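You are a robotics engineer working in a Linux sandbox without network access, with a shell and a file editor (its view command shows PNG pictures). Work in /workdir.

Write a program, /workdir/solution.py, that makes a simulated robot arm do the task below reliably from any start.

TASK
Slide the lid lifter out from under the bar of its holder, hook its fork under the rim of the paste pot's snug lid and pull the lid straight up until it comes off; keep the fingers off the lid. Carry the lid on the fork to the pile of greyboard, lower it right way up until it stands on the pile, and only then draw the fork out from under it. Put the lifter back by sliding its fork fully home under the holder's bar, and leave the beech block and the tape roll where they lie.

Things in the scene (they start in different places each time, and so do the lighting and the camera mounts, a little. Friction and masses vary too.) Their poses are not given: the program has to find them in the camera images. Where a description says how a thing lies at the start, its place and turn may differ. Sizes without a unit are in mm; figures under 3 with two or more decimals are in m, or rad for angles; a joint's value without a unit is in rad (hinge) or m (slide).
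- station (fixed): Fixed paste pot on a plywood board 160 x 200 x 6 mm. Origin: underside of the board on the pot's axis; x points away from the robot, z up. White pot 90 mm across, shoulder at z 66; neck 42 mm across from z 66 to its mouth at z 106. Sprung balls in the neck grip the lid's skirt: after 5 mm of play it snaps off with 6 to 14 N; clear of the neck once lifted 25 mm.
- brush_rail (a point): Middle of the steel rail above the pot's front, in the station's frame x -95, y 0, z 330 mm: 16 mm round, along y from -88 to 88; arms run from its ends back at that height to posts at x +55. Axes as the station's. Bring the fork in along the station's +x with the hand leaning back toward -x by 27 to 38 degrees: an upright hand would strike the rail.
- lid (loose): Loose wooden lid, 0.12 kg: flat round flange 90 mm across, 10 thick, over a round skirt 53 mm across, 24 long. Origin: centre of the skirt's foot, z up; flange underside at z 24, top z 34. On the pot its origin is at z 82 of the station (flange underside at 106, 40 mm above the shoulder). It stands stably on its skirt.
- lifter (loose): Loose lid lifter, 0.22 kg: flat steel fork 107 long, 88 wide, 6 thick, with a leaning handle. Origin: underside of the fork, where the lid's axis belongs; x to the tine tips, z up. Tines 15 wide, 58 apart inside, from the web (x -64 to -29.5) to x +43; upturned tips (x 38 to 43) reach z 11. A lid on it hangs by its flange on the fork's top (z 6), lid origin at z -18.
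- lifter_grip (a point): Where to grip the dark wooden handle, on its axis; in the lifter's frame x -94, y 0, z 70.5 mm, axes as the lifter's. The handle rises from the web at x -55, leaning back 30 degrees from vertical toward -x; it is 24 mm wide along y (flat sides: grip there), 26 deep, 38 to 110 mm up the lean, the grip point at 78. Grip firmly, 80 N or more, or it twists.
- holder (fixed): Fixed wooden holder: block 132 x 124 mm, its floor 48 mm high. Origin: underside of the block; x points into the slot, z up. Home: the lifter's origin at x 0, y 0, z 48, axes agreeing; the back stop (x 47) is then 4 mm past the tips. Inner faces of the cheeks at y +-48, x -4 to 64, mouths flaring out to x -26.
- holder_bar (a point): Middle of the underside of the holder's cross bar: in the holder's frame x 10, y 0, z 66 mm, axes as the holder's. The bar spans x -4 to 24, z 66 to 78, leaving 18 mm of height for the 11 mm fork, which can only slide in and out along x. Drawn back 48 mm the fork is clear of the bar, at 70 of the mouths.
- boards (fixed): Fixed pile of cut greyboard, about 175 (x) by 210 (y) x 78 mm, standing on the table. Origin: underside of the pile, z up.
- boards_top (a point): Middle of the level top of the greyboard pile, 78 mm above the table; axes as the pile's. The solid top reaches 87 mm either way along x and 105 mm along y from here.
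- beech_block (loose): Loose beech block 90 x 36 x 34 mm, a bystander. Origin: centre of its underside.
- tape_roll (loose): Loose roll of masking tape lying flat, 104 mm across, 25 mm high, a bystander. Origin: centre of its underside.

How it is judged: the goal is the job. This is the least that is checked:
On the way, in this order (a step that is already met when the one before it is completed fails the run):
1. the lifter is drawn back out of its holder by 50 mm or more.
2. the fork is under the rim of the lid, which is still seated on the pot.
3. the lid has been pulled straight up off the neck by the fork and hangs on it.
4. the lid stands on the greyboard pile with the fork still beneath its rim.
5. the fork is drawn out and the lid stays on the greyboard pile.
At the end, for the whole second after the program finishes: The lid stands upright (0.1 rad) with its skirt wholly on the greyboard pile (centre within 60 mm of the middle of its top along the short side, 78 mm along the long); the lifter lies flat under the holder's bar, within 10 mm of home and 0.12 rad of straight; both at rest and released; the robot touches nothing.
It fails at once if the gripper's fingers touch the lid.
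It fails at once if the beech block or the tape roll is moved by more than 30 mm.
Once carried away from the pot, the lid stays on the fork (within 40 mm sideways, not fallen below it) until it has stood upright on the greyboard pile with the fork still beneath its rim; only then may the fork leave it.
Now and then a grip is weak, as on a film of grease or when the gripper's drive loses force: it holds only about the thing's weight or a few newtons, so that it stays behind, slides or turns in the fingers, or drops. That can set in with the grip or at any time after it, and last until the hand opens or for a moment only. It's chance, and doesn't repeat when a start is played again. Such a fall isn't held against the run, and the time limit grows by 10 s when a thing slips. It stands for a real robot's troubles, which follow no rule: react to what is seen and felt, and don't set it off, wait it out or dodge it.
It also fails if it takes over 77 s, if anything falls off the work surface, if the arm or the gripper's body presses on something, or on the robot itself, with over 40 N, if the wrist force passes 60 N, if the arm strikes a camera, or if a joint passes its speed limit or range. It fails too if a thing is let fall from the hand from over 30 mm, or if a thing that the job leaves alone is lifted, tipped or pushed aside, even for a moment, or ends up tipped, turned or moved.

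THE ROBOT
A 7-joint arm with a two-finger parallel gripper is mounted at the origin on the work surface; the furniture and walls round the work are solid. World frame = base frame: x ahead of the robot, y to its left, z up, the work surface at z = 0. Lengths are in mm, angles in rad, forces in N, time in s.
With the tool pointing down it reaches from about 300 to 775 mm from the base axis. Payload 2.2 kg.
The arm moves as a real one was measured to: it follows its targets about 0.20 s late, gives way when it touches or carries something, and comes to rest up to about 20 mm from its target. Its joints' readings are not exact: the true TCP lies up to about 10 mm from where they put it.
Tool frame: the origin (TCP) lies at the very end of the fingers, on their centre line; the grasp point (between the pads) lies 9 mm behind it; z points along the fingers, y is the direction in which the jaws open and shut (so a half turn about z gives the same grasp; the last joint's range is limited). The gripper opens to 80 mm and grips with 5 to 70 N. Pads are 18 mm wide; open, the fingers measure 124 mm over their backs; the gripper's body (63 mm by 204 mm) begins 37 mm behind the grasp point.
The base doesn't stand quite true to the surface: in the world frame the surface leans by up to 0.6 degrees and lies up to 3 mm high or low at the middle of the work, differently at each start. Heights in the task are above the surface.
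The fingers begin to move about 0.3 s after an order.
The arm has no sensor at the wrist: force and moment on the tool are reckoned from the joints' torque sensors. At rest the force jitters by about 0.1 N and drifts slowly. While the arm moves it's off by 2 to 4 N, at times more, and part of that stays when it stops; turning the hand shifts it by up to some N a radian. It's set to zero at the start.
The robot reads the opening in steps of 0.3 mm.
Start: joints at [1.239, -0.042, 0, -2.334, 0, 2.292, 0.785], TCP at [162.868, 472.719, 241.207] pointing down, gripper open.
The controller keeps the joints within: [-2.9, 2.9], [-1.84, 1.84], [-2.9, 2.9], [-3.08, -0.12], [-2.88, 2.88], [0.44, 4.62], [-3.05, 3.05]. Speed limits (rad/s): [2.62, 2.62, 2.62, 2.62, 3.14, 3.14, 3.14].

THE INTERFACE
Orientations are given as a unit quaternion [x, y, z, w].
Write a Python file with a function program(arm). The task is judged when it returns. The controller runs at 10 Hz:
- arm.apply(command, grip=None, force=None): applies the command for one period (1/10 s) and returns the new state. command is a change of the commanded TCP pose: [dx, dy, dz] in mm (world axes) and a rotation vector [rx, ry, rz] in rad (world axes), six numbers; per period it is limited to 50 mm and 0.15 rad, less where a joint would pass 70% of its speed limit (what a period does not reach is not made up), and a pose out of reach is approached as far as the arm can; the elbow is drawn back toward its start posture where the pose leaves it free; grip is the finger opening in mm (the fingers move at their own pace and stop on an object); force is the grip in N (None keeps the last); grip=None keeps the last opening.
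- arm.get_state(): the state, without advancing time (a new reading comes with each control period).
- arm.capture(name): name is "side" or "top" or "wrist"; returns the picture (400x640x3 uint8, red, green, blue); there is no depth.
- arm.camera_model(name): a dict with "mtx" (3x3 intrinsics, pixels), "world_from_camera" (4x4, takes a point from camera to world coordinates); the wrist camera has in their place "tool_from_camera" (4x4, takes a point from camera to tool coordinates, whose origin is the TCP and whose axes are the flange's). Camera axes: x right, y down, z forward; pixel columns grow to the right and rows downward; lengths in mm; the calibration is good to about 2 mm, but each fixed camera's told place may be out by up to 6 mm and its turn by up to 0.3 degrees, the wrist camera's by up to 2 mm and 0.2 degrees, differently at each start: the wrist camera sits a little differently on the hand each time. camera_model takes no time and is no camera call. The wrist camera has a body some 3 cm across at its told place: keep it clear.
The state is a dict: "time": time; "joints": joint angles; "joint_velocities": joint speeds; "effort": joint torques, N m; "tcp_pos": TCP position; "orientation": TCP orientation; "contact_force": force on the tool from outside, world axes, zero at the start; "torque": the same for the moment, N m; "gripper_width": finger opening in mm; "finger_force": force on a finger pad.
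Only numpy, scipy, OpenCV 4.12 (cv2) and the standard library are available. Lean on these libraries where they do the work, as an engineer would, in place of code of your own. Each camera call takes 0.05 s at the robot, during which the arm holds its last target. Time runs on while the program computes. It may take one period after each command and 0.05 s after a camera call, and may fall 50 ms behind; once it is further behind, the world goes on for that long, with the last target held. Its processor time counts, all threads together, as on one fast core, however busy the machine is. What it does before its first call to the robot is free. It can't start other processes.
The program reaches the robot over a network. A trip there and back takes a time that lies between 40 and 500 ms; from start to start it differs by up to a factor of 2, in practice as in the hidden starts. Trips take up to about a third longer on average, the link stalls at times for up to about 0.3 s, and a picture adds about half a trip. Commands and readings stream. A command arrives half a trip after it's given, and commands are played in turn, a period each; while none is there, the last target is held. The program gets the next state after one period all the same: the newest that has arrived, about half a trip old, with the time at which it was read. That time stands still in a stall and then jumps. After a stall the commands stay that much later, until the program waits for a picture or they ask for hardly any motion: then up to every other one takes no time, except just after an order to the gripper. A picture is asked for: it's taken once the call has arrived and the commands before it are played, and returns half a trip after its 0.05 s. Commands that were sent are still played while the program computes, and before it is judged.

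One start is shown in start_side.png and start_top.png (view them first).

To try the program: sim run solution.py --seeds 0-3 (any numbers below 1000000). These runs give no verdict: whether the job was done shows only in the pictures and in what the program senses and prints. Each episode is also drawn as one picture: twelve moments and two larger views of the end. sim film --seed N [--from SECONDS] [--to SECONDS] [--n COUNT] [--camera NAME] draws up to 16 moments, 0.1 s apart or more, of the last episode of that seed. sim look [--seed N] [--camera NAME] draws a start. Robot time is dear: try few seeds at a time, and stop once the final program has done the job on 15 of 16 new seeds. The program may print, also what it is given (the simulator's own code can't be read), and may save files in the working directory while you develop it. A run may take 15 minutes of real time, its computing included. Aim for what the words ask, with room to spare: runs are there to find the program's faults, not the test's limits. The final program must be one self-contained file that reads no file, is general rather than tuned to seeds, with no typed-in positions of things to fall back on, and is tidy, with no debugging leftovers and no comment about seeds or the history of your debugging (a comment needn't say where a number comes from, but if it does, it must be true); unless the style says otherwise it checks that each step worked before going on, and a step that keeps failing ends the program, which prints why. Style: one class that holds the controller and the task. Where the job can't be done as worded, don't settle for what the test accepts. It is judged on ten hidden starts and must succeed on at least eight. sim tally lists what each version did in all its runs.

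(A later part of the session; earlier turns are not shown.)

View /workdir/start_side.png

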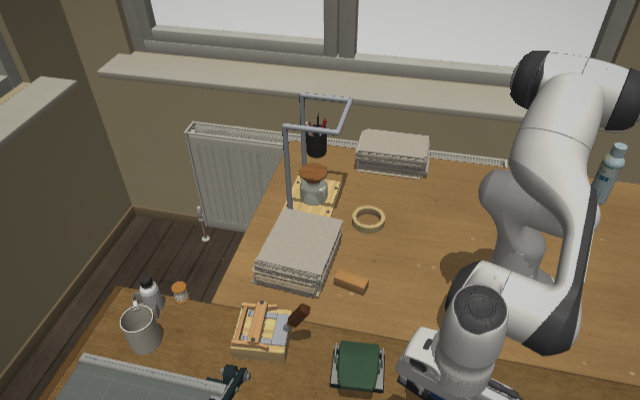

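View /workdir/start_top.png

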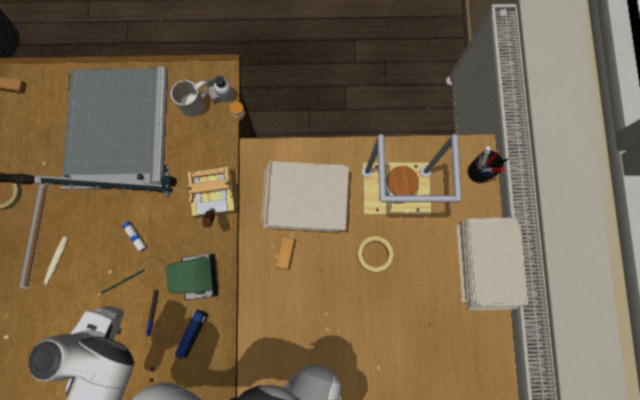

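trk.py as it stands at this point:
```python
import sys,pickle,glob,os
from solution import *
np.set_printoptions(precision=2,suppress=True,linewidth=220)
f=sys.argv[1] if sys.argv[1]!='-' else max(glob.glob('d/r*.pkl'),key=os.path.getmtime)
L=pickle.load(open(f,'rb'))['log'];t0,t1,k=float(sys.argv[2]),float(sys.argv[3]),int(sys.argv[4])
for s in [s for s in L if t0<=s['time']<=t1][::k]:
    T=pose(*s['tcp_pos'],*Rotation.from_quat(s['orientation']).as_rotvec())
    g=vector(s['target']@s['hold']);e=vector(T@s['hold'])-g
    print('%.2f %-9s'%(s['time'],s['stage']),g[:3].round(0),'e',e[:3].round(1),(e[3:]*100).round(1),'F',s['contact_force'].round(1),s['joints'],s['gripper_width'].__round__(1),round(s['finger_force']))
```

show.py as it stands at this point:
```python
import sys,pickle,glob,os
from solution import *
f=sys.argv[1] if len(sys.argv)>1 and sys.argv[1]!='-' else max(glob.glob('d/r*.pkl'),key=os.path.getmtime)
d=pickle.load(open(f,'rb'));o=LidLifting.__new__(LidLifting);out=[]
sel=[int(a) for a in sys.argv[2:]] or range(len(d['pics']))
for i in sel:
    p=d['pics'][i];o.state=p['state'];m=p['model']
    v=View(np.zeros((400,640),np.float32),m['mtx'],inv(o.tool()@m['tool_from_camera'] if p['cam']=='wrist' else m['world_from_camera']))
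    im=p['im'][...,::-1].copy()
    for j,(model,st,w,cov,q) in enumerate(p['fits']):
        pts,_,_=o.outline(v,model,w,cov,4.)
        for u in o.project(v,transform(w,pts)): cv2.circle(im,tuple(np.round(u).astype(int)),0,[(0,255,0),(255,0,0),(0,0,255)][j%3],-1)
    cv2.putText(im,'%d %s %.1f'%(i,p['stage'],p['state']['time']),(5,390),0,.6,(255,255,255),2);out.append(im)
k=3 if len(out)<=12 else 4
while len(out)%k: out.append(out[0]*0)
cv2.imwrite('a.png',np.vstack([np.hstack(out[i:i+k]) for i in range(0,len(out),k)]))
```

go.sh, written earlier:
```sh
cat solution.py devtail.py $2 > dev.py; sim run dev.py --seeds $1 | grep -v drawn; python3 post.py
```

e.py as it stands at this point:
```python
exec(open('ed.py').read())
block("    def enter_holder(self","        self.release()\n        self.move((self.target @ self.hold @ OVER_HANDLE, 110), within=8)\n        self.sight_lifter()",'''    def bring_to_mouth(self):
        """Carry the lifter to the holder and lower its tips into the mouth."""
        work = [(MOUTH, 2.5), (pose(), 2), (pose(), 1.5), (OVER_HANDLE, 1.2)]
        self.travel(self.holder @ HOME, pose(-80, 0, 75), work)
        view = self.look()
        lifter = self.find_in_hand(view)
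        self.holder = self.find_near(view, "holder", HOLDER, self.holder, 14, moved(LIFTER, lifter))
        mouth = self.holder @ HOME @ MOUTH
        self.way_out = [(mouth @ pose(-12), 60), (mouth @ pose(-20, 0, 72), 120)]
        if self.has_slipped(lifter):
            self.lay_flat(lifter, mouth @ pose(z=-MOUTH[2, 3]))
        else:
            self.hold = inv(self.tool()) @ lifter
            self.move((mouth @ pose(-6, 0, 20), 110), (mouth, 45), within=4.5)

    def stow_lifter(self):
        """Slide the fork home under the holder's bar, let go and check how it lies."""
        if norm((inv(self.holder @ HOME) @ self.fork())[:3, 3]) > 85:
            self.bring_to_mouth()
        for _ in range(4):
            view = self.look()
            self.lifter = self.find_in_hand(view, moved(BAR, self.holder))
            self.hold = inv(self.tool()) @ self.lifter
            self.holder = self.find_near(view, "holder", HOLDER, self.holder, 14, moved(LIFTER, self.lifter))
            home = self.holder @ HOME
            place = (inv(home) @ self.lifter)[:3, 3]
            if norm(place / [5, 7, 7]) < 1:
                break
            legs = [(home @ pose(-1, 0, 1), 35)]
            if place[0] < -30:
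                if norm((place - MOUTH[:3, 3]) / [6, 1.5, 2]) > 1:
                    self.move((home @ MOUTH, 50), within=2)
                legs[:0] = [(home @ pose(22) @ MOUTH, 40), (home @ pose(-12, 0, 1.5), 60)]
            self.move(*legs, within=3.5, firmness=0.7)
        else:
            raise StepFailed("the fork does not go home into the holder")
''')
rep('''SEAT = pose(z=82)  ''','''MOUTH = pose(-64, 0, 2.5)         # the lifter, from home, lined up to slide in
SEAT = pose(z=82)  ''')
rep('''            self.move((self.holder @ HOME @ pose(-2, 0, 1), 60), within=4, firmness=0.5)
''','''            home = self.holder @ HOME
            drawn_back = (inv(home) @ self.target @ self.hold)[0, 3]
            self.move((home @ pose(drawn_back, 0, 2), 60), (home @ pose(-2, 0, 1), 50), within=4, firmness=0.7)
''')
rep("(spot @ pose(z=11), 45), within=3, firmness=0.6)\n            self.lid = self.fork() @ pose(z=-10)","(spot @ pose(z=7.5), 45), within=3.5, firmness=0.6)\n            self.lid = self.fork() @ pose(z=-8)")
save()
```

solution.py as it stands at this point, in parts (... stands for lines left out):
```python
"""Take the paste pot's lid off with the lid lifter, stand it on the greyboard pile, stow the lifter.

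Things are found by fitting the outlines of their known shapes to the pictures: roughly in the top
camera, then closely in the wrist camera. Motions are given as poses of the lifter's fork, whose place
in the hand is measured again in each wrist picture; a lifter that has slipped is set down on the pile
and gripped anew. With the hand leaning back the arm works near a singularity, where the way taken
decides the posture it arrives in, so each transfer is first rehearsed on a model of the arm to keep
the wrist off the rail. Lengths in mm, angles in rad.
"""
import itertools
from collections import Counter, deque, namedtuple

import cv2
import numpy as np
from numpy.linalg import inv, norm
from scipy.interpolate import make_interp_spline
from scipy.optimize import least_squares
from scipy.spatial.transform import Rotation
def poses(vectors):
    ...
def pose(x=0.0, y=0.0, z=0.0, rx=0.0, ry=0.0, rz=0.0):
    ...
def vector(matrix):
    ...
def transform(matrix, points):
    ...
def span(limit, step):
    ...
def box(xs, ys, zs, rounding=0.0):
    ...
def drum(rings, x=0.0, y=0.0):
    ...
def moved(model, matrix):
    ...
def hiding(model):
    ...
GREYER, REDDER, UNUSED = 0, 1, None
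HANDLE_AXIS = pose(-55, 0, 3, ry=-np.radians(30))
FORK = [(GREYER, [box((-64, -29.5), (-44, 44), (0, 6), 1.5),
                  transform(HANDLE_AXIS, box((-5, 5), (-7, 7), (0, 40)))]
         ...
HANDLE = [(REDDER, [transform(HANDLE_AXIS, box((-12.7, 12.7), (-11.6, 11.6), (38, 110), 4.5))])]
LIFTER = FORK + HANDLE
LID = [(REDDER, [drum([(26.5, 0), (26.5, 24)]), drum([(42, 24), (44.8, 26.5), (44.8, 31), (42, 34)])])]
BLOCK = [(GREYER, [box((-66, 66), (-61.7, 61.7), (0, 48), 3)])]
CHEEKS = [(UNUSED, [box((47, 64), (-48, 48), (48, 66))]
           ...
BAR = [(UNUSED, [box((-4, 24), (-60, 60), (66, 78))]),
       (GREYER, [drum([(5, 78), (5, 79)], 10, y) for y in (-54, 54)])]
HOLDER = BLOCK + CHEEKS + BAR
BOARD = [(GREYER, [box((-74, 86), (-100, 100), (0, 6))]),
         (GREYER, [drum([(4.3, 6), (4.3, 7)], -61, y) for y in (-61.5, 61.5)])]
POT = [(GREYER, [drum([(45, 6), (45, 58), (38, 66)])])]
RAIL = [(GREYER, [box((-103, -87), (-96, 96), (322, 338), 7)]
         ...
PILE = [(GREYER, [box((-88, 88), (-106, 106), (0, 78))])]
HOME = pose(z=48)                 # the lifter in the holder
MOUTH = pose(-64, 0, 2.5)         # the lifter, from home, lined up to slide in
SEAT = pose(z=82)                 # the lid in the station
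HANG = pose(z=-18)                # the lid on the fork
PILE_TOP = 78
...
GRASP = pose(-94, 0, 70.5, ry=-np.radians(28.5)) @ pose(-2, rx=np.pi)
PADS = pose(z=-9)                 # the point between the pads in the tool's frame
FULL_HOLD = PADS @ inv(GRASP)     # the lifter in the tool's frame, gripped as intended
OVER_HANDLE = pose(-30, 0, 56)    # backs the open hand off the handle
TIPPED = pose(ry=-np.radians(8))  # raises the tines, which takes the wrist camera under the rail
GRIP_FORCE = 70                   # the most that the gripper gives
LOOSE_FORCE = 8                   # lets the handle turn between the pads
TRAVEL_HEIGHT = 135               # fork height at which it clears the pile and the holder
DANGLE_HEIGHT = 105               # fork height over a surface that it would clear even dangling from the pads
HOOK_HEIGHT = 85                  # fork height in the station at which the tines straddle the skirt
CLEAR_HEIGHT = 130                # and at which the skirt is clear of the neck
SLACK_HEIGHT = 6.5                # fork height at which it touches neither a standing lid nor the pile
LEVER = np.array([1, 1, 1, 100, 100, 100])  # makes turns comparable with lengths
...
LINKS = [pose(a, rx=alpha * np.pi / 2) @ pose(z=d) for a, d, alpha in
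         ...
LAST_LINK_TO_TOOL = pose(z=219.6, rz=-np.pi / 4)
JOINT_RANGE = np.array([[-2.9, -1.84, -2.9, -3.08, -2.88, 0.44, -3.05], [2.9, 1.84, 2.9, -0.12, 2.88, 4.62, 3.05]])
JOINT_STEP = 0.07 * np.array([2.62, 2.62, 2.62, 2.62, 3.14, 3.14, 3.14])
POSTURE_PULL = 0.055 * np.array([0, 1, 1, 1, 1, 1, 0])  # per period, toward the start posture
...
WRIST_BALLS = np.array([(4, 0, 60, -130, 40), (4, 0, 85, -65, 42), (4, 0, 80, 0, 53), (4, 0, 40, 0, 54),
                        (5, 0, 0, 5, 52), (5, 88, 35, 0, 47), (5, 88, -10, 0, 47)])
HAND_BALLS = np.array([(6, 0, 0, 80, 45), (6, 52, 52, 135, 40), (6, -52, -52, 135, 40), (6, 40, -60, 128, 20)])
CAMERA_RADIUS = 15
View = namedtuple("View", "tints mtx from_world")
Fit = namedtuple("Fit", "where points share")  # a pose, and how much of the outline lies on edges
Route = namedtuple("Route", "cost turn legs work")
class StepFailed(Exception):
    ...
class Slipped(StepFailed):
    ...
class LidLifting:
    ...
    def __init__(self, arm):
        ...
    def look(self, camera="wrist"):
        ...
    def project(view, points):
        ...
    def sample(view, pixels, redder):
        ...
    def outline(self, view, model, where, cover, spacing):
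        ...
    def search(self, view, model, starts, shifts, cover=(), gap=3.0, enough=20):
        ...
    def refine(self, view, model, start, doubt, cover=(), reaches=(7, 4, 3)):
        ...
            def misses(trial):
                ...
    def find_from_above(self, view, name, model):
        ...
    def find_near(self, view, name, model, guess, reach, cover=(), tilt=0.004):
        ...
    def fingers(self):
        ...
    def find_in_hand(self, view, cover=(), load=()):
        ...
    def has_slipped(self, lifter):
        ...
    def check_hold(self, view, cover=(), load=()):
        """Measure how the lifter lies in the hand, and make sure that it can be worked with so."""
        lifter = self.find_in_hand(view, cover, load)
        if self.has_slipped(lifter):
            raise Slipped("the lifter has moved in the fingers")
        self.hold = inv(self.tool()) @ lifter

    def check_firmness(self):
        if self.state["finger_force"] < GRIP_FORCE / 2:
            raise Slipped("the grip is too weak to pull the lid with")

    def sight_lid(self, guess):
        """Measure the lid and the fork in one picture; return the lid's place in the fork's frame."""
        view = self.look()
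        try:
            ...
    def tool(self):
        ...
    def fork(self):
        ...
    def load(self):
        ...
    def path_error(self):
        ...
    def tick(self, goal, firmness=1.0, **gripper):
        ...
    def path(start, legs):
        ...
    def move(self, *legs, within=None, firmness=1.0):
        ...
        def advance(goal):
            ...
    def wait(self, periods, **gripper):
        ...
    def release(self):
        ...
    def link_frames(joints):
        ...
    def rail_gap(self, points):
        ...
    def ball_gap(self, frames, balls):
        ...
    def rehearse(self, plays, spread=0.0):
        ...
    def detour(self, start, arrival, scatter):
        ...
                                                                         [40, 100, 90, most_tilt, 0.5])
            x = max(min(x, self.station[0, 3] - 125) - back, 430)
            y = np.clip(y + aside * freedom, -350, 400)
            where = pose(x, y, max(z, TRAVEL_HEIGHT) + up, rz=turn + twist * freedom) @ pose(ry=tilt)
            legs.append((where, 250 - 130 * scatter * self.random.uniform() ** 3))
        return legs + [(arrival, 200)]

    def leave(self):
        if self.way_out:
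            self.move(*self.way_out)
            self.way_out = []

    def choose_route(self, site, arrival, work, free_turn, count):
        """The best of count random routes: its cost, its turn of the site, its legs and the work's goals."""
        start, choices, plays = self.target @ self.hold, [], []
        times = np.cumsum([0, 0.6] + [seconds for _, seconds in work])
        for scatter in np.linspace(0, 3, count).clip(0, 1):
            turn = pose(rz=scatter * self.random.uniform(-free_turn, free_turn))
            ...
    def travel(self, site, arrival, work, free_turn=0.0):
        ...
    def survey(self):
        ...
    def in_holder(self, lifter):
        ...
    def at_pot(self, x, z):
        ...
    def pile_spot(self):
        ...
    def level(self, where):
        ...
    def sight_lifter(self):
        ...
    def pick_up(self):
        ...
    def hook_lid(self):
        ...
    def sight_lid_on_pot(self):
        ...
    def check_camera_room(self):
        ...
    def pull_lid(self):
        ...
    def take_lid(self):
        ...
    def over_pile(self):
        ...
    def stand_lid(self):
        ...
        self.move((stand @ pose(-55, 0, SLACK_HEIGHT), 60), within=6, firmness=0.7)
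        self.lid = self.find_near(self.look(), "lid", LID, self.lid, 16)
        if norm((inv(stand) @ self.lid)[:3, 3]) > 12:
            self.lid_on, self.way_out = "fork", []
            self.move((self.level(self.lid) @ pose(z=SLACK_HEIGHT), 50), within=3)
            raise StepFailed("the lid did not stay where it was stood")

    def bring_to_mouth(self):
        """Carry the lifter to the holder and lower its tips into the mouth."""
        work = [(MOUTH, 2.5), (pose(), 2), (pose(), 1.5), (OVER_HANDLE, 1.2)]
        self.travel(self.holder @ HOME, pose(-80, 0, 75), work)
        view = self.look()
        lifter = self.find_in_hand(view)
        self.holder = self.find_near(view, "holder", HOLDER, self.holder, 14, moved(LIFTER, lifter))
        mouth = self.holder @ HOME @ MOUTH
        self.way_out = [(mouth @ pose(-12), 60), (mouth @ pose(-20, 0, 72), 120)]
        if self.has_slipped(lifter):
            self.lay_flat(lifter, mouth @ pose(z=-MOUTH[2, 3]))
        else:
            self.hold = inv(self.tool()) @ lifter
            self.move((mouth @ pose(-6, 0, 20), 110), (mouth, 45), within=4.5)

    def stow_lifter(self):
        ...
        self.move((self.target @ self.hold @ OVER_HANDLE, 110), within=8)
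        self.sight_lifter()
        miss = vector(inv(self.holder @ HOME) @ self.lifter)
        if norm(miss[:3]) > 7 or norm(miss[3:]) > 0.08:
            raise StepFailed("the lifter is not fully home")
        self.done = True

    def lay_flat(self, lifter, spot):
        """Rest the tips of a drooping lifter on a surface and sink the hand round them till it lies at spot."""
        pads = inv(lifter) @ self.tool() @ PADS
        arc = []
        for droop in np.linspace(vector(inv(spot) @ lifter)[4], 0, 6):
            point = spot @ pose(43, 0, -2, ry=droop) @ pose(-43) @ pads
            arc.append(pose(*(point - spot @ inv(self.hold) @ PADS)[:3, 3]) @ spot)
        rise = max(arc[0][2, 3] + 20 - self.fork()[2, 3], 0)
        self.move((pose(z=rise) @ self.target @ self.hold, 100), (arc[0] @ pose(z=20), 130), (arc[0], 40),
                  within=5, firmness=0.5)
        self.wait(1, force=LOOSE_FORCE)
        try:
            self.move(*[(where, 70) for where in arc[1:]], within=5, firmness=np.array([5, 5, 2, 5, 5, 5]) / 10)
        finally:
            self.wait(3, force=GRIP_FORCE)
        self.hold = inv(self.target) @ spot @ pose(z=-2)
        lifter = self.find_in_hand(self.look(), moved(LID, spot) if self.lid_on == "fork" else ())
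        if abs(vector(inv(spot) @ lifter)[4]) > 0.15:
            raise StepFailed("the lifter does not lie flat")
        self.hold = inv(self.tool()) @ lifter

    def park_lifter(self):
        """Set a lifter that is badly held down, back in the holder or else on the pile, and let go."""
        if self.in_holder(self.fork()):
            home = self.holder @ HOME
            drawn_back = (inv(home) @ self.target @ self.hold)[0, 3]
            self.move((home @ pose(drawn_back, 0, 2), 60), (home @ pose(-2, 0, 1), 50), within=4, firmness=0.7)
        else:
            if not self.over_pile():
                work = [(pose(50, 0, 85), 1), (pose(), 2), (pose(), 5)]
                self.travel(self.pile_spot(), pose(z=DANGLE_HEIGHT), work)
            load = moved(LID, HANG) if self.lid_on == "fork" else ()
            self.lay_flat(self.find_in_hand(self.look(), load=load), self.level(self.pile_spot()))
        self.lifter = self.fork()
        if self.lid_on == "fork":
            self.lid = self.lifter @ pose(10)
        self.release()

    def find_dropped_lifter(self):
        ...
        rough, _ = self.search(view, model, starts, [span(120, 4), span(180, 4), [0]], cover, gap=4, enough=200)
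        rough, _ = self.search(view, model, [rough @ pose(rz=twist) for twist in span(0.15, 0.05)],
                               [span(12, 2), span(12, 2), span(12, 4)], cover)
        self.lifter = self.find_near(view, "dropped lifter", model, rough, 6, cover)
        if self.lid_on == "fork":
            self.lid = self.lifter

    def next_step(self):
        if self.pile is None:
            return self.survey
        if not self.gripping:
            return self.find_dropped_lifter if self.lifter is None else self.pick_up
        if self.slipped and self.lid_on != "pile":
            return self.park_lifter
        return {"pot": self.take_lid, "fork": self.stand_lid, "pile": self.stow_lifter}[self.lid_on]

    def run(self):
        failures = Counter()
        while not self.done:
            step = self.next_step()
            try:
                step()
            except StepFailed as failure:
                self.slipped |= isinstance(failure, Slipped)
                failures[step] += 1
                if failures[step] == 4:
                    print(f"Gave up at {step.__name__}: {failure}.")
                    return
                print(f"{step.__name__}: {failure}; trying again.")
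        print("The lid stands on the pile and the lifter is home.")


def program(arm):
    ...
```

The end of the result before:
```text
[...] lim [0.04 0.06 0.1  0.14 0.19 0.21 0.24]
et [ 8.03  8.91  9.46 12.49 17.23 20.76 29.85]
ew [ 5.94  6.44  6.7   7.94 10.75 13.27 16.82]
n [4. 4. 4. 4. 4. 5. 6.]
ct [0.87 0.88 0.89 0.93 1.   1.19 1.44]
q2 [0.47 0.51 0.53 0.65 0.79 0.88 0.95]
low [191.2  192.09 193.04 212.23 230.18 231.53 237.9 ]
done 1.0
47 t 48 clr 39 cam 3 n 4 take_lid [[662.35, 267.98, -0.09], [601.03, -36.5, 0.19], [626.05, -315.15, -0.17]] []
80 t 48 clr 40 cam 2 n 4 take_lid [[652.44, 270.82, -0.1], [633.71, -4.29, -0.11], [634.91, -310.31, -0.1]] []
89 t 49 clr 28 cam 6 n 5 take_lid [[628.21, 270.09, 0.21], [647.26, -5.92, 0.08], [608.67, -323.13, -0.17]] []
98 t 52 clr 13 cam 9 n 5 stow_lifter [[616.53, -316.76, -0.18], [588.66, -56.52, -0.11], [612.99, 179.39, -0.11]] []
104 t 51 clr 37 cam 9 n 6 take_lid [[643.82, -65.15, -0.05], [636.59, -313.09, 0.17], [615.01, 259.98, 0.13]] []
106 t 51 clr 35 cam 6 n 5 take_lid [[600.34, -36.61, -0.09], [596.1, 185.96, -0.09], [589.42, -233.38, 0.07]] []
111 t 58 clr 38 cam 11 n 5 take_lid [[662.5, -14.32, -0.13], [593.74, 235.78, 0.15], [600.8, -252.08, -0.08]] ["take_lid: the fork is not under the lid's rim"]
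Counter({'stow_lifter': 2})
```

```bash
cd /workdir && cp solution.py v6.py && cat > e.py <<'E'
exec(open('ed.py').read())
block("    def bring_to_mouth(self","    def lay_flat(self",'''    def slide_home(self):
        """Measure the fork against the holder and take it one stage on; return whether it was home."""
        view = self.look()
        self.lifter = self.find_in_hand(view, moved(BAR, self.holder))
        self.holder = self.find_near(view, "holder", HOLDER, self.holder, 14, moved(LIFTER, self.lifter))
        home = self.holder @ HOME
        self.way_out = [(home @ pose(-12) @ MOUTH, 60), (home @ pose(-84, 0, 75), 120)]
        x, y, z, _, droop, _ = vector(inv(home) @ self.lifter)
        if x < -45 and abs(droop) > 0.12:
            self.lay_flat(self.lifter, home @ pose(MOUTH[0, 3]))
            return False
        self.hold = inv(self.tool()) @ self.lifter
        if norm([x / 5, y / 7, z / 7]) < 1:
            return True
        if z > 20:
            self.move((home @ pose(-6, 0, 20) @ MOUTH, 110), (home @ MOUTH, 45), within=4.5)
        elif x < -30:
            if norm(([x, y, z] - MOUTH[:3, 3]) / [6, 1.5, 2]) > 1:
                self.move((home @ MOUTH, 50), within=2)
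            self.move((home @ pose(22) @ MOUTH, 40), (home @ pose(-12, 0, 1.5), 60), (home @ pose(1, 0, 1), 35),
                      within=3.5, firmness=0.7)
        else:
            self.move((home @ pose(1, 0, 1), 35), within=3, firmness=0.7)
        return False

    def stow_lifter(self):
        """Slide the fork home under the holder's bar, let go and check how it lies."""
        if norm((inv(self.holder @ HOME) @ self.fork())[:3, 3]) > 85:
            work = [(MOUTH, 2.5), (pose(), 2), (pose(), 1.5), (OVER_HANDLE, 1.2)]
            self.travel(self.holder @ HOME, pose(-80, 0, 75), work)
        if not any(self.slide_home() for _ in range(6)):
            raise StepFailed("the fork does not go home into the holder")
        self.release()
        self.move((self.target @ self.hold @ OVER_HANDLE, 110), within=8)
        self.sight_lifter()
        miss = vector(inv(self.holder @ HOME) @ self.lifter)
        if norm(miss[:3]) > 7 or norm(miss[3:]) > 0.08:
            raise StepFailed("the lifter is not fully home")
        self.done = True

''')
rep('''    def leave(self):
        if self.way_out:
            self.move(*self.way_out)
            self.way_out = []
''','''    def leave(self):
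        """Back out from the present place of work."""
        if self.way_out:
            self.move(*self.way_out)
            self.way_out = []
''')
rep('''    def check_firmness(self):
''','''    def check_firmness(self):
        """Make sure that the fingers still press hard enough for the pull."""
''')
rep('''    def next_step(self):
''','''    def next_step(self):
        """The step that the present state of the job calls for."""
''')
rep('''    def run(self):
''','''    def run(self):
        """Work through the job; give up on a step that has failed four times."""
''')
rep("Set a lifter that is badly held down, back in the holder or else on the pile, and let go.","Set down a lifter that is badly held, back in the holder or else on the pile, and let go.")
rep("""a lifter that has slipped is set down on the pile
and gripped anew.""","""a lifter that is badly held is set down
and gripped anew.""")
save()
E
python3 e.py; head -10 solution.py; sh go.sh 17 wC.py;  grep -A70 WEAK $(ls -t d/*.txt|head -1) | cut -c1-130 | grep -v rehearse; sim run solution.py --seeds 100-103
```

```text
"""Take the paste pot's lid off with the lid lifter, stand it on the greyboard pile, stow the lifter.

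Things are found by fitting the outlines of their known shapes to the pictures: roughly in the top
camera, then closely in the wrist camera. Motions are given as poses of the lifter's fork, whose place
in the hand is measured again in each wrist picture; a lifter that is badly held is set down
and gripped anew. With the hand leaning back the arm works near a singularity, where the way taken
decides the posture it arrives in, so each transfer is first rehearsed on a model of the arm to keep
the wrist off the rail. Lengths in mm, angles in rad.
"""
import itertools
seed 17: ran (59.64 s, 2.36 s of it while the program computed)
  peaks (forces smoothed over 0.04 s; joint_speed as a share of its limit): {'wrist_N': 20.31, 'joint_speed': 0.52}
  printed:
    d/r821b60
    stow_lifter: the lifter is not seen in the hand; trying again.
    stow_lifter: the lifter is not seen in the hand; trying again.
    stow_lifter: the lifter is not seen in the hand; trying again.
    Gave up at stow_lifter: the lifter is not seen in the hand.
1 run
d/r821b60 arm 39 (pull_lid sph 7 q5 -0.11) link7 15 cam 7.2 (pull_lid 28.2) max|q3| 2.27 limit 0.13
 43.8 WEAK
 45.5   moved err [-3.9 -2.0 -4.2 | -0.001 0.014 -0.007] F [ 4.   0.5 -0.3] q [ 0.14 -0.13  0.99  2.77]
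 45.8    hold [-4.1 -0.5 -2.6 | 0.001 -0.498 0.003] q 1.00
 45.8    holder [639.6 -306.5 6.8 | -0.007 -0.017 0.071] d [-0.6 -0.3 -1.7 | -0.000 -0.002 0.003] q 1.00 in fork  
 45.8 LAY_FLAT
 47.8   moved err [-2.6 -0.1 3.6 | 0.013 -0.001 0.002] F [ 4.3 -1.2 -0.4] q [0.3  0.03 0.95 2.79]
 50.9   moved err [2.8 0.1 3.7 | 0.001 -0.005 0.000] F [ 4.7 -1.8  0.8] q [0.36 0.29 1.15 2.92]
 51.7    hold [-3.6 -0.7 0.1 | -0.005 -0.011 0.002] q 1.00
 51.9    hold [-3.6 -0.7 0.2 | -0.005 -0.012 0.002] q 1.00
 51.9    holder [638.2 -306.5 7.6 | -0.007 -0.016 0.074] d [-1.5 0.1 0.9 | -0.000 0.001 0.003] q 1.00 in fork  
 53.5   moved err [0.6 -2.0 -3.6 | -0.012 -0.001 0.002] F [ 4.8 -0.4  1.4] q [0.36 0.31 1.13 2.92]
 56.5   moved err [-21.2 -16.5 8.2 | -0.014 0.004 -0.011] F [-11.6  -9.8  11.8] q [0.42 0.31 0.89 2.93]
 57.0 !! stow_lifter Slipped('the lifter is not seen in the hand')
 57.0 STOW_LIFTER
 57.4 !! stow_lifter Slipped('the lifter is not seen in the hand')
 57.4 STOW_LIFTER
 57.8 !! stow_lifter Slipped('the lifter is not seen in the hand')
 57.8 STOW_LIFTER
 58.1 !! stow_lifter Slipped('the lifter is not seen in the hand')
 58.1 END False
seed 100: ran (52.98 s, 2.2 s of it while the program computed)
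  peaks (forces smoothed over 0.04 s; joint_speed as a share of its limit): {'wrist_N': 10.33, 'joint_speed': 0.68}
  printed:
    The lid stands on the pile and the lifter is home.
seed 101: ran (62.26 s, 2.34 s of it while the program computed)
  peaks (forces smoothed over 0.04 s; joint_speed as a share of its limit): {'wrist_N': 9.87, 'joint_speed': 0.7}
  printed:
    The lid stands on the pile and the lifter is home.
seed 102: ran (59.68 s, 2.12 s of it while the program computed)
  peaks (forces smoothed over 0.04 s; joint_speed as a share of its limit): {'wrist_N': 10.98, 'joint_speed': 0.66}
  printed:
    pick_up: the fingers do not hold the handle firmly; trying again.
    The lid stands on the pile and the lifter is home.
seed 103: ran (56.87 s, 1.81 s of it while the program computed)
  peaks (forces smoothed over 0.04 s; joint_speed as a share of its limit): {'wrist_N': 9.97, 'joint_speed': 0.66}
  printed:
    The lid stands on the pile and the lifter is home.
seed 100 drawn, picture: /workdir/pics/film_34_100.png
seed 101 drawn, picture: /workdir/pics/film_34_101.png
seed 102 drawn, picture: /workdir/pics/film_34_102.png
seed 103 drawn, picture: /workdir/pics/film_34_103.png
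4 run
```

```bash
cd /workdir && python3 trk.py d/r821b60.pkl 51.5 57.5 2; python3 show.py d/r821b60.pkl -7 -6 -5 -4 -3 -1
```

View /workdir/a.png

View /workdir/pics/film_34_101.png

```text
51.95 lay_flat  [ 577. -312.   52.] e [0.2 0.4 2.6] [ 0.1 -0.5 -0. ] F [ 3.9 -0.1  0.2] [-0.84  0.36  0.31 -2.27  1.16  2.92 -0.97] 23.9 5
52.17 lay_flat  [ 576. -311.   53.] e [0.9 0.4 1.4] [ 0.  -0.6 -0.2] F [ 3.7 -0.2  0.2] [-0.84  0.36  0.31 -2.27  1.16  2.92 -0.97] 23.9 5
52.36 lay_flat  [ 574. -311.   56.] e [ 2.5 -0.1 -1.5] [-0.2 -0.8 -0.8] F [4.1 0.3 0. ] [-0.84  0.36  0.31 -2.27  1.16  2.92 -0.97] 23.9 5
52.57 lay_flat  [ 574. -311.   57.] e [ 2.9 -0.5 -2.7] [-0.4 -0.9 -1.1] F [3.8 0.4 0.1] [-0.84  0.36  0.31 -2.27  1.16  2.92 -0.97] 23.9 5
52.76 lay_flat  [ 574. -311.   57.] e [ 2.4 -0.8 -2.9] [-0.5 -0.7 -0.8] F [ 4.2 -0.   0.5] [-0.84  0.36  0.31 -2.27  1.15  2.92 -0.97] 23.9 5
52.95 lay_flat  [ 574. -311.   57.] e [ 1.8 -1.2 -3.1] [-0.6 -0.6 -0.7] F [ 5.  -0.7  0.4] [-0.84  0.36  0.31 -2.27  1.15  2.92 -0.97] 23.9 5
53.16 lay_flat  [ 574. -311.   57.] e [ 1.5 -1.4 -3.3] [-0.8 -0.5 -0.5] F [ 5.3 -0.2  0.6] [-0.85  0.36  0.31 -2.27  1.15  2.92 -0.97] 23.9 5
53.37 lay_flat  [ 574. -311.   57.] e [ 1.  -1.7 -3.5] [-1.1 -0.3  0.1] F [ 5.  -1.3  1.4] [-0.85  0.36  0.31 -2.27  1.14  2.92 -0.97] 23.9 5
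53.55 lay_flat  [ 574. -311.   57.] e [ 0.8 -1.9 -3.6] [-1.2 -0.2  0.1] F [ 4.8 -0.4  1.4] [-0.85  0.36  0.31 -2.27  1.13  2.92 -0.96] 23.9 5
53.75 lay_flat  [ 574. -311.   57.] e [-0.1 -2.2 -3.5] [-1.1 -0.  -0. ] F [4.7 0.  0.6] [-0.85  0.36  0.31 -2.27  1.13  2.92 -0.96] 23.9 5
53.97 lay_flat  [ 578. -311.   57.] e [-4.4 -2.6 -3.4] [-1.   0.2 -0.1] F [4.4 0.1 0.6] [-0.85  0.36  0.31 -2.27  1.12  2.92 -0.95] 23.9 5
54.15 lay_flat  [ 584. -310.   57.] e [-10.9  -2.7  -3.5] [-0.8  0.5 -0.1] F [ 3.9 -0.1  1.1] [-0.85  0.36  0.31 -2.27  1.11  2.92 -0.93] 23.9 5
54.37 lay_flat  [ 592. -310.   57.] e [-16.7  -1.4  -3.3] [-0.5  0.9  0. ] F [ 4.1 -0.5  1. ] [-0.85  0.36  0.31 -2.27  1.08  2.92 -0.91] 23.9 5
54.55 lay_flat  [ 601. -309.   57.] e [-21.   -0.1  -1.1] [-0.3  0.9  0.1] F [ 3.7 -0.5  0.5] [-0.84  0.36  0.31 -2.27  1.06  2.92 -0.88] 23.9 5
54.77 lay_flat  [ 610. -308.   57.] e [-22.9   1.5   3.6] [-0.4  0.5  0.2] F [ 4.1 -0.7  1.1] [-0.83  0.36  0.31 -2.26  1.04  2.92 -0.85] 23.9 5
54.93 lay_flat  [ 620. -307.   57.] e [-25.6   2.5   6.8] [-0.4  0.3  0.4] F [-2.7 -3.3  3.1] [-0.83  0.36  0.31 -2.25  1.02  2.92 -0.83] 23.9 5
55.17 lay_flat  [ 628. -307.   57.] e [-29.5  -2.3   9.9] [-0.9  0.3  0.2] F [-4.8 -2.8  4.7] [-0.83  0.37  0.31 -2.23  0.99  2.92 -0.8 ] 24.4 5
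55.36 lay_flat  [ 635. -306.   57.] e [-31.1  -8.7  10.8] [-1.1  0.2 -0.3] F [-7.4 -5.8  6.4] [-0.83  0.38  0.3  -2.22  0.97  2.92 -0.78] 25.5 5
55.56 lay_flat  [ 638. -306.   57.] e [-27.2 -12.4   9.2] [-0.9  0.1 -0.6] F [-4.8 -5.3  5.7] [-0.82  0.4   0.3  -2.19  0.94  2.92 -0.75] 25.5 5
55.77 lay_flat  [ 638. -306.   57.] e [-23.  -15.3   7. ] [-0.9  0.2 -0.9] F [-10.6  -7.2  10.1] [-0.82  0.42  0.3  -2.18  0.92  2.92 -0.73] 25.7 5
55.96 lay_flat  [ 638. -306.   57.] e [-21.4 -17.7   6.8] [-1.3  0.4 -1.2] F [-12.1  -8.5  11.3] [-0.82  0.42  0.3  -2.17  0.91  2.93 -0.72] 25.7 5
56.16 lay_flat  [ 638. -306.   57.] e [-20.6 -18.2   7.2] [-1.5  0.5 -1.2] F [-12.7  -9.1  12.6] [-0.82  0.42  0.3  -2.17  0.9   2.93 -0.71] 26.0 5
56.36 lay_flat  [ 638. -306.   57.] e [-20.4 -18.    7.5] [-1.5  0.5 -1.1] F [-12.4  -9.4  12.8] [-0.82  0.42  0.3  -2.17  0.89  2.93 -0.71] 26.0 4
56.46 lay_flat  [ 638. -306.   57.] e [-20.  -17.9   8. ] [-1.4  0.4 -1.1] F [-11.6  -9.8  11.8] [-0.83  0.42  0.31 -2.17  0.89  2.93 -0.71] 26.0 4
```

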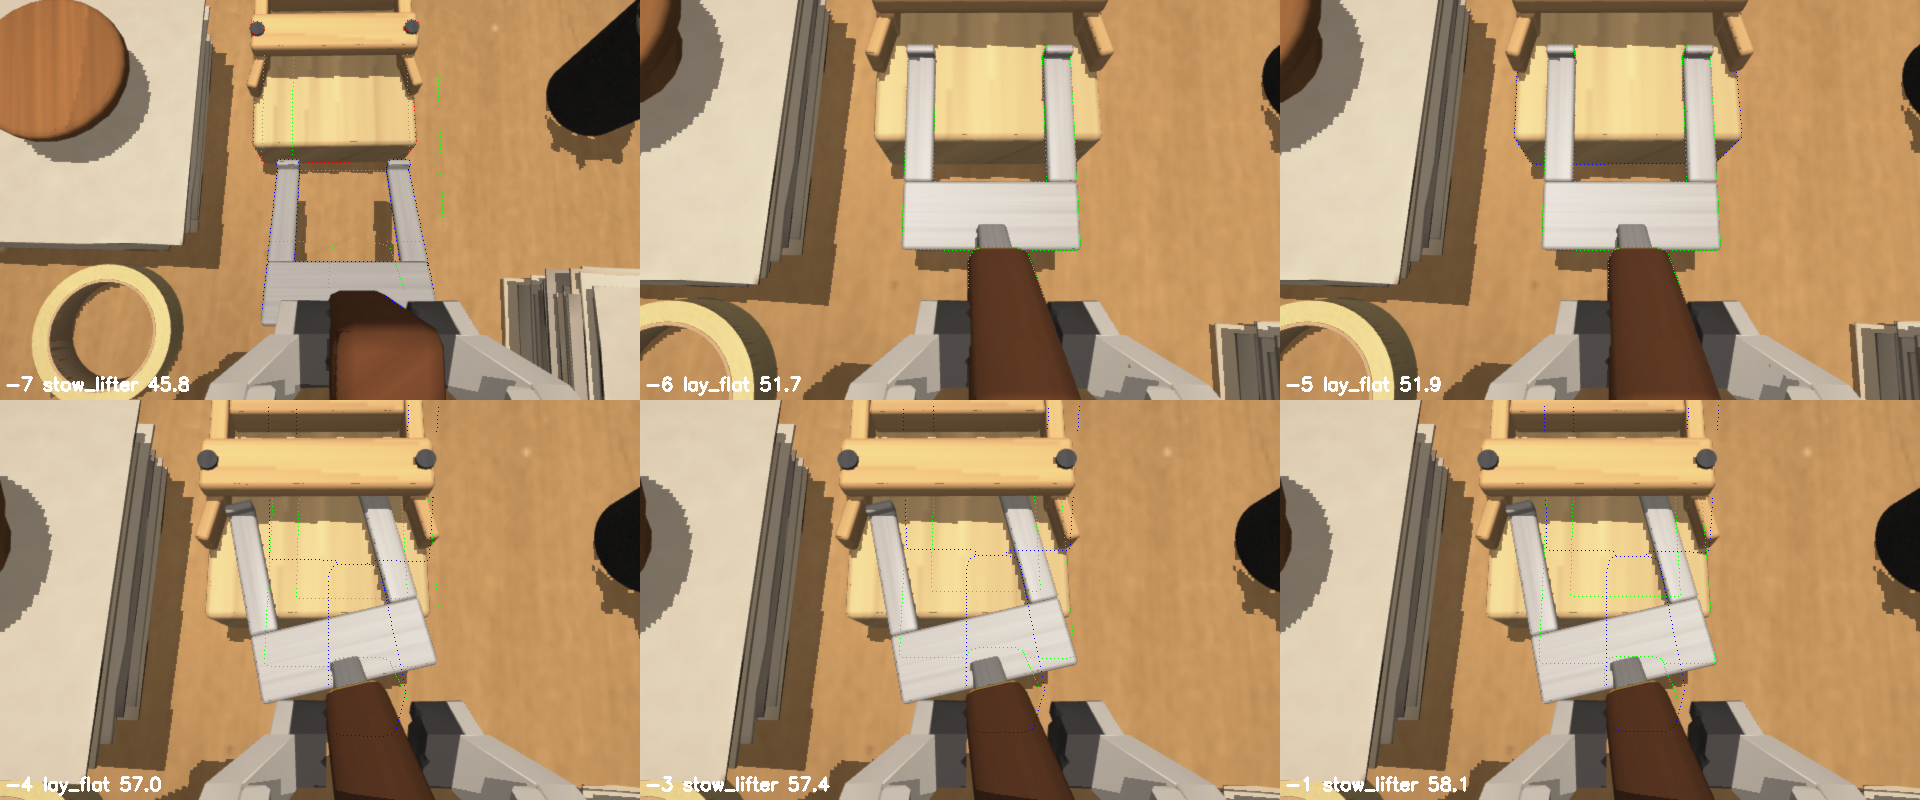

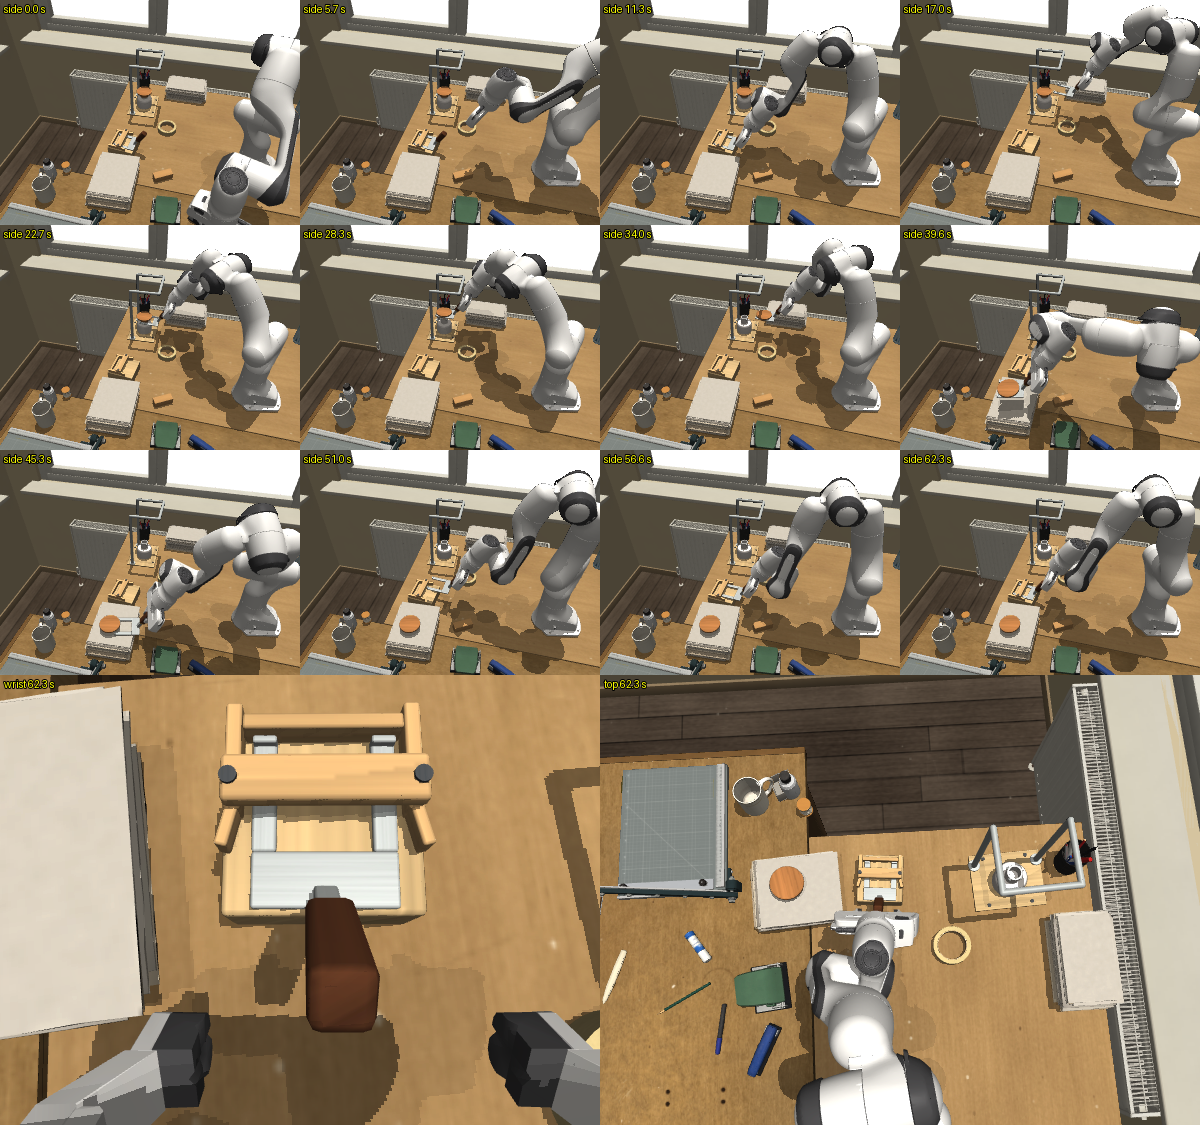

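```bash
cd /workdir && cat > e.py <<'E'
exec(open('ed.py').read())
rep("MOUTH = pose(-64, 0, 2.5)         # the lifter, from home, lined up to slide in","MOUTH = pose(-66, 0, 2)           # the lifter, from home, lined up to slide in")
rep('''return whether it was home."""
        view = self.look()
''','''return whether it was home."""
        if -58 < (inv(self.holder @ HOME) @ self.fork())[0, 3] < -14:
            self.move((self.holder @ HOME @ MOUTH, 70), within=4)  # it has caught on its way in
        view = self.look()
''')
block("            if norm(([x, y, z] - MOUTH","        else:\n            self.move((home @ pose(1, 0, 1)",'''            # The arm lurches as it sets off, so it settles once more just short of the cheeks.
            self.move((home @ pose(-53, 0, 1.5), 35), within=1.8)
            self.move((home @ pose(-40, 0, 1.5), 30), (home @ pose(-12, 0, 1.5), 60), (home @ pose(1, 0, 1), 35),
                      within=3.5, firmness=0.7)
''')
rep("self.move((home @ pose(-6, 0, 20) @ MOUTH, 110), (home @ MOUTH, 45), within=4.5)","self.move((home @ pose(-8, 0, 20) @ MOUTH, 110), (home @ MOUTH, 45), within=5)")
rep("""in the hand is measured again in each wrist picture; a lifter that is badly held is set down
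and gripped anew. With the hand leaning back the arm works near a singularity, where the way taken
decides the posture it arrives in, so each transfer is first rehearsed on a model of the arm to keep
the wrist off the rail. Lengths in mm, angles in rad.""","""in the hand is measured again in each wrist picture; a lifter that is badly held is set down and gripped
anew. With the hand leaning back the arm works near a singularity, where the way taken decides the
posture it arrives in, so each transfer is first rehearsed on a model of the arm to keep the wrist off
the rail. Lengths in mm, angles in rad.""")
save()
E
python3 e.py; cat > lat.py <<'E'
import sys,pickle,glob,os
from solution import *
np.set_printoptions(precision=1,suppress=True,linewidth=220)
for f in sorted(glob.glob('d/r*.pkl'),key=os.path.getmtime)[-int(sys.argv[1]):]:
    d=pickle.load(open(f,'rb'));H=[p for p in d['pics'] if p['stage'] in('stow_lifter','lay_flat') and p['fits']]
    out=[]
    for s in d['log']:
        hs=[p['fits'][-1][2] for p in H if p['state']['time']<=s['time'] and len(p['fits'][-1][0])==len(HOLDER)]
        if not hs or s['gripper_width']>30: continue
        T=pose(*s['tcp_pos'],*Rotation.from_quat(s['orientation']).as_rotvec())
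        p=(inv(hs[-1]@HOME)@T@s['hold']@pose(43))[:3,3]-[43,0,0]
        if -51<p[0]<-38 and p[2]<15: out.append(p)
    print(f,*out[:6])
E
sh go.sh 17 wC.py; sh go.sh 13,18; python3 lat.py 12
```

```text
seed 17: ran (60.88 s, 2.2 s of it while the program computed)
  peaks (forces smoothed over 0.04 s; joint_speed as a share of its limit): {'wrist_N': 10.7, 'joint_speed': 0.54}
  printed:
    d/rc93fa0
    The lid stands on the pile and the lifter is home.
1 run
d/rc93fa0 arm 41 (pull_lid sph 7 q5 -0.12) link7 15 cam 5.8 (pull_lid 28.1) max|q3| 2.27 limit 0.14
seed 13: ran (55.78 s, 1.78 s of it while the program computed)
  peaks (forces smoothed over 0.04 s; joint_speed as a share of its limit): {'wrist_N': 8.53, 'joint_speed': 0.7}
  printed:
    d/r93f2a7
    The lid stands on the pile and the lifter is home.
seed 18: ran (54.03 s, 2.07 s of it while the program computed)
  peaks (forces smoothed over 0.04 s; joint_speed as a share of its limit): {'wrist_N': 10.98, 'joint_speed': 0.63}
  printed:
    d/r2d7a79
    The lid stands on the pile and the lifter is home.
2 run
d/r2d7a79 arm 46 (pull_lid sph 7 q5 -0.25) link7 19 cam 5.5 (pull_lid 27.1) max|q3| 1.99 limit 0.12
d/r93f2a7 arm 40 (pull_lid sph 7 q5 -0.07) link7 16 cam 7.4 (pull_lid 24.7) max|q3| 2.51 limit 0.08
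d/rac0cd8.pkl [-50.7   3.9   6.6] [-47.3   5.7   6.7] [-41.7   6.1   6.8]
d/r3fd048.pkl
d/redd613.pkl [-47.9   6.2  -0.2] [-47.9   6.2  -0.2] [-47.8   6.2  -0.2] [-47.8   5.9  -0.2] [-47.7   5.8  -0.2] [-47.7   5.6  -0.3]
d/r4d3707.pkl [-47.7   4.    0.5] [-43.8   2.8   0.9] [-39.1   1.3   1.4]
d/r6be66c.pkl [-50.7   1.4   4.8] [-46.6   0.9   4.7] [-42.8   0.6   4.3] [-38.7   0.3   3.9]
d/rdae0a6.pkl [-40.    0.2   1.4]
d/r0ce28f.pkl
d/re0973b.pkl [-48.2   1.3   6.3] [-45.4   0.9   6.3] [-40.7  -0.2   6.1]
d/r821b60.pkl [-49.7   3.2   5.8] [-46.5   3.8   7.5] [-42.4   4.5   8.8] [-40.8   2.9  10.2] [-38.4  -0.1  11.6]
d/rc93fa0.pkl [-50.5   2.3   1. ] [-48.7   2.4   1. ] [-46.5   2.2   1.1] [-43.8   1.8   1.2] [-41.2   1.3   1.2]
d/r2d7a79.pkl [-49.8   0.1   2.3] [-47.3   0.1   2.6] [-44.3   0.1   3. ] [-41.2   0.1   3.3]
d/r93f2a7.pkl [-46.8   0.4   1.3] [-44.4   0.1   1.4] [-41.3   0.1   1.3]
```

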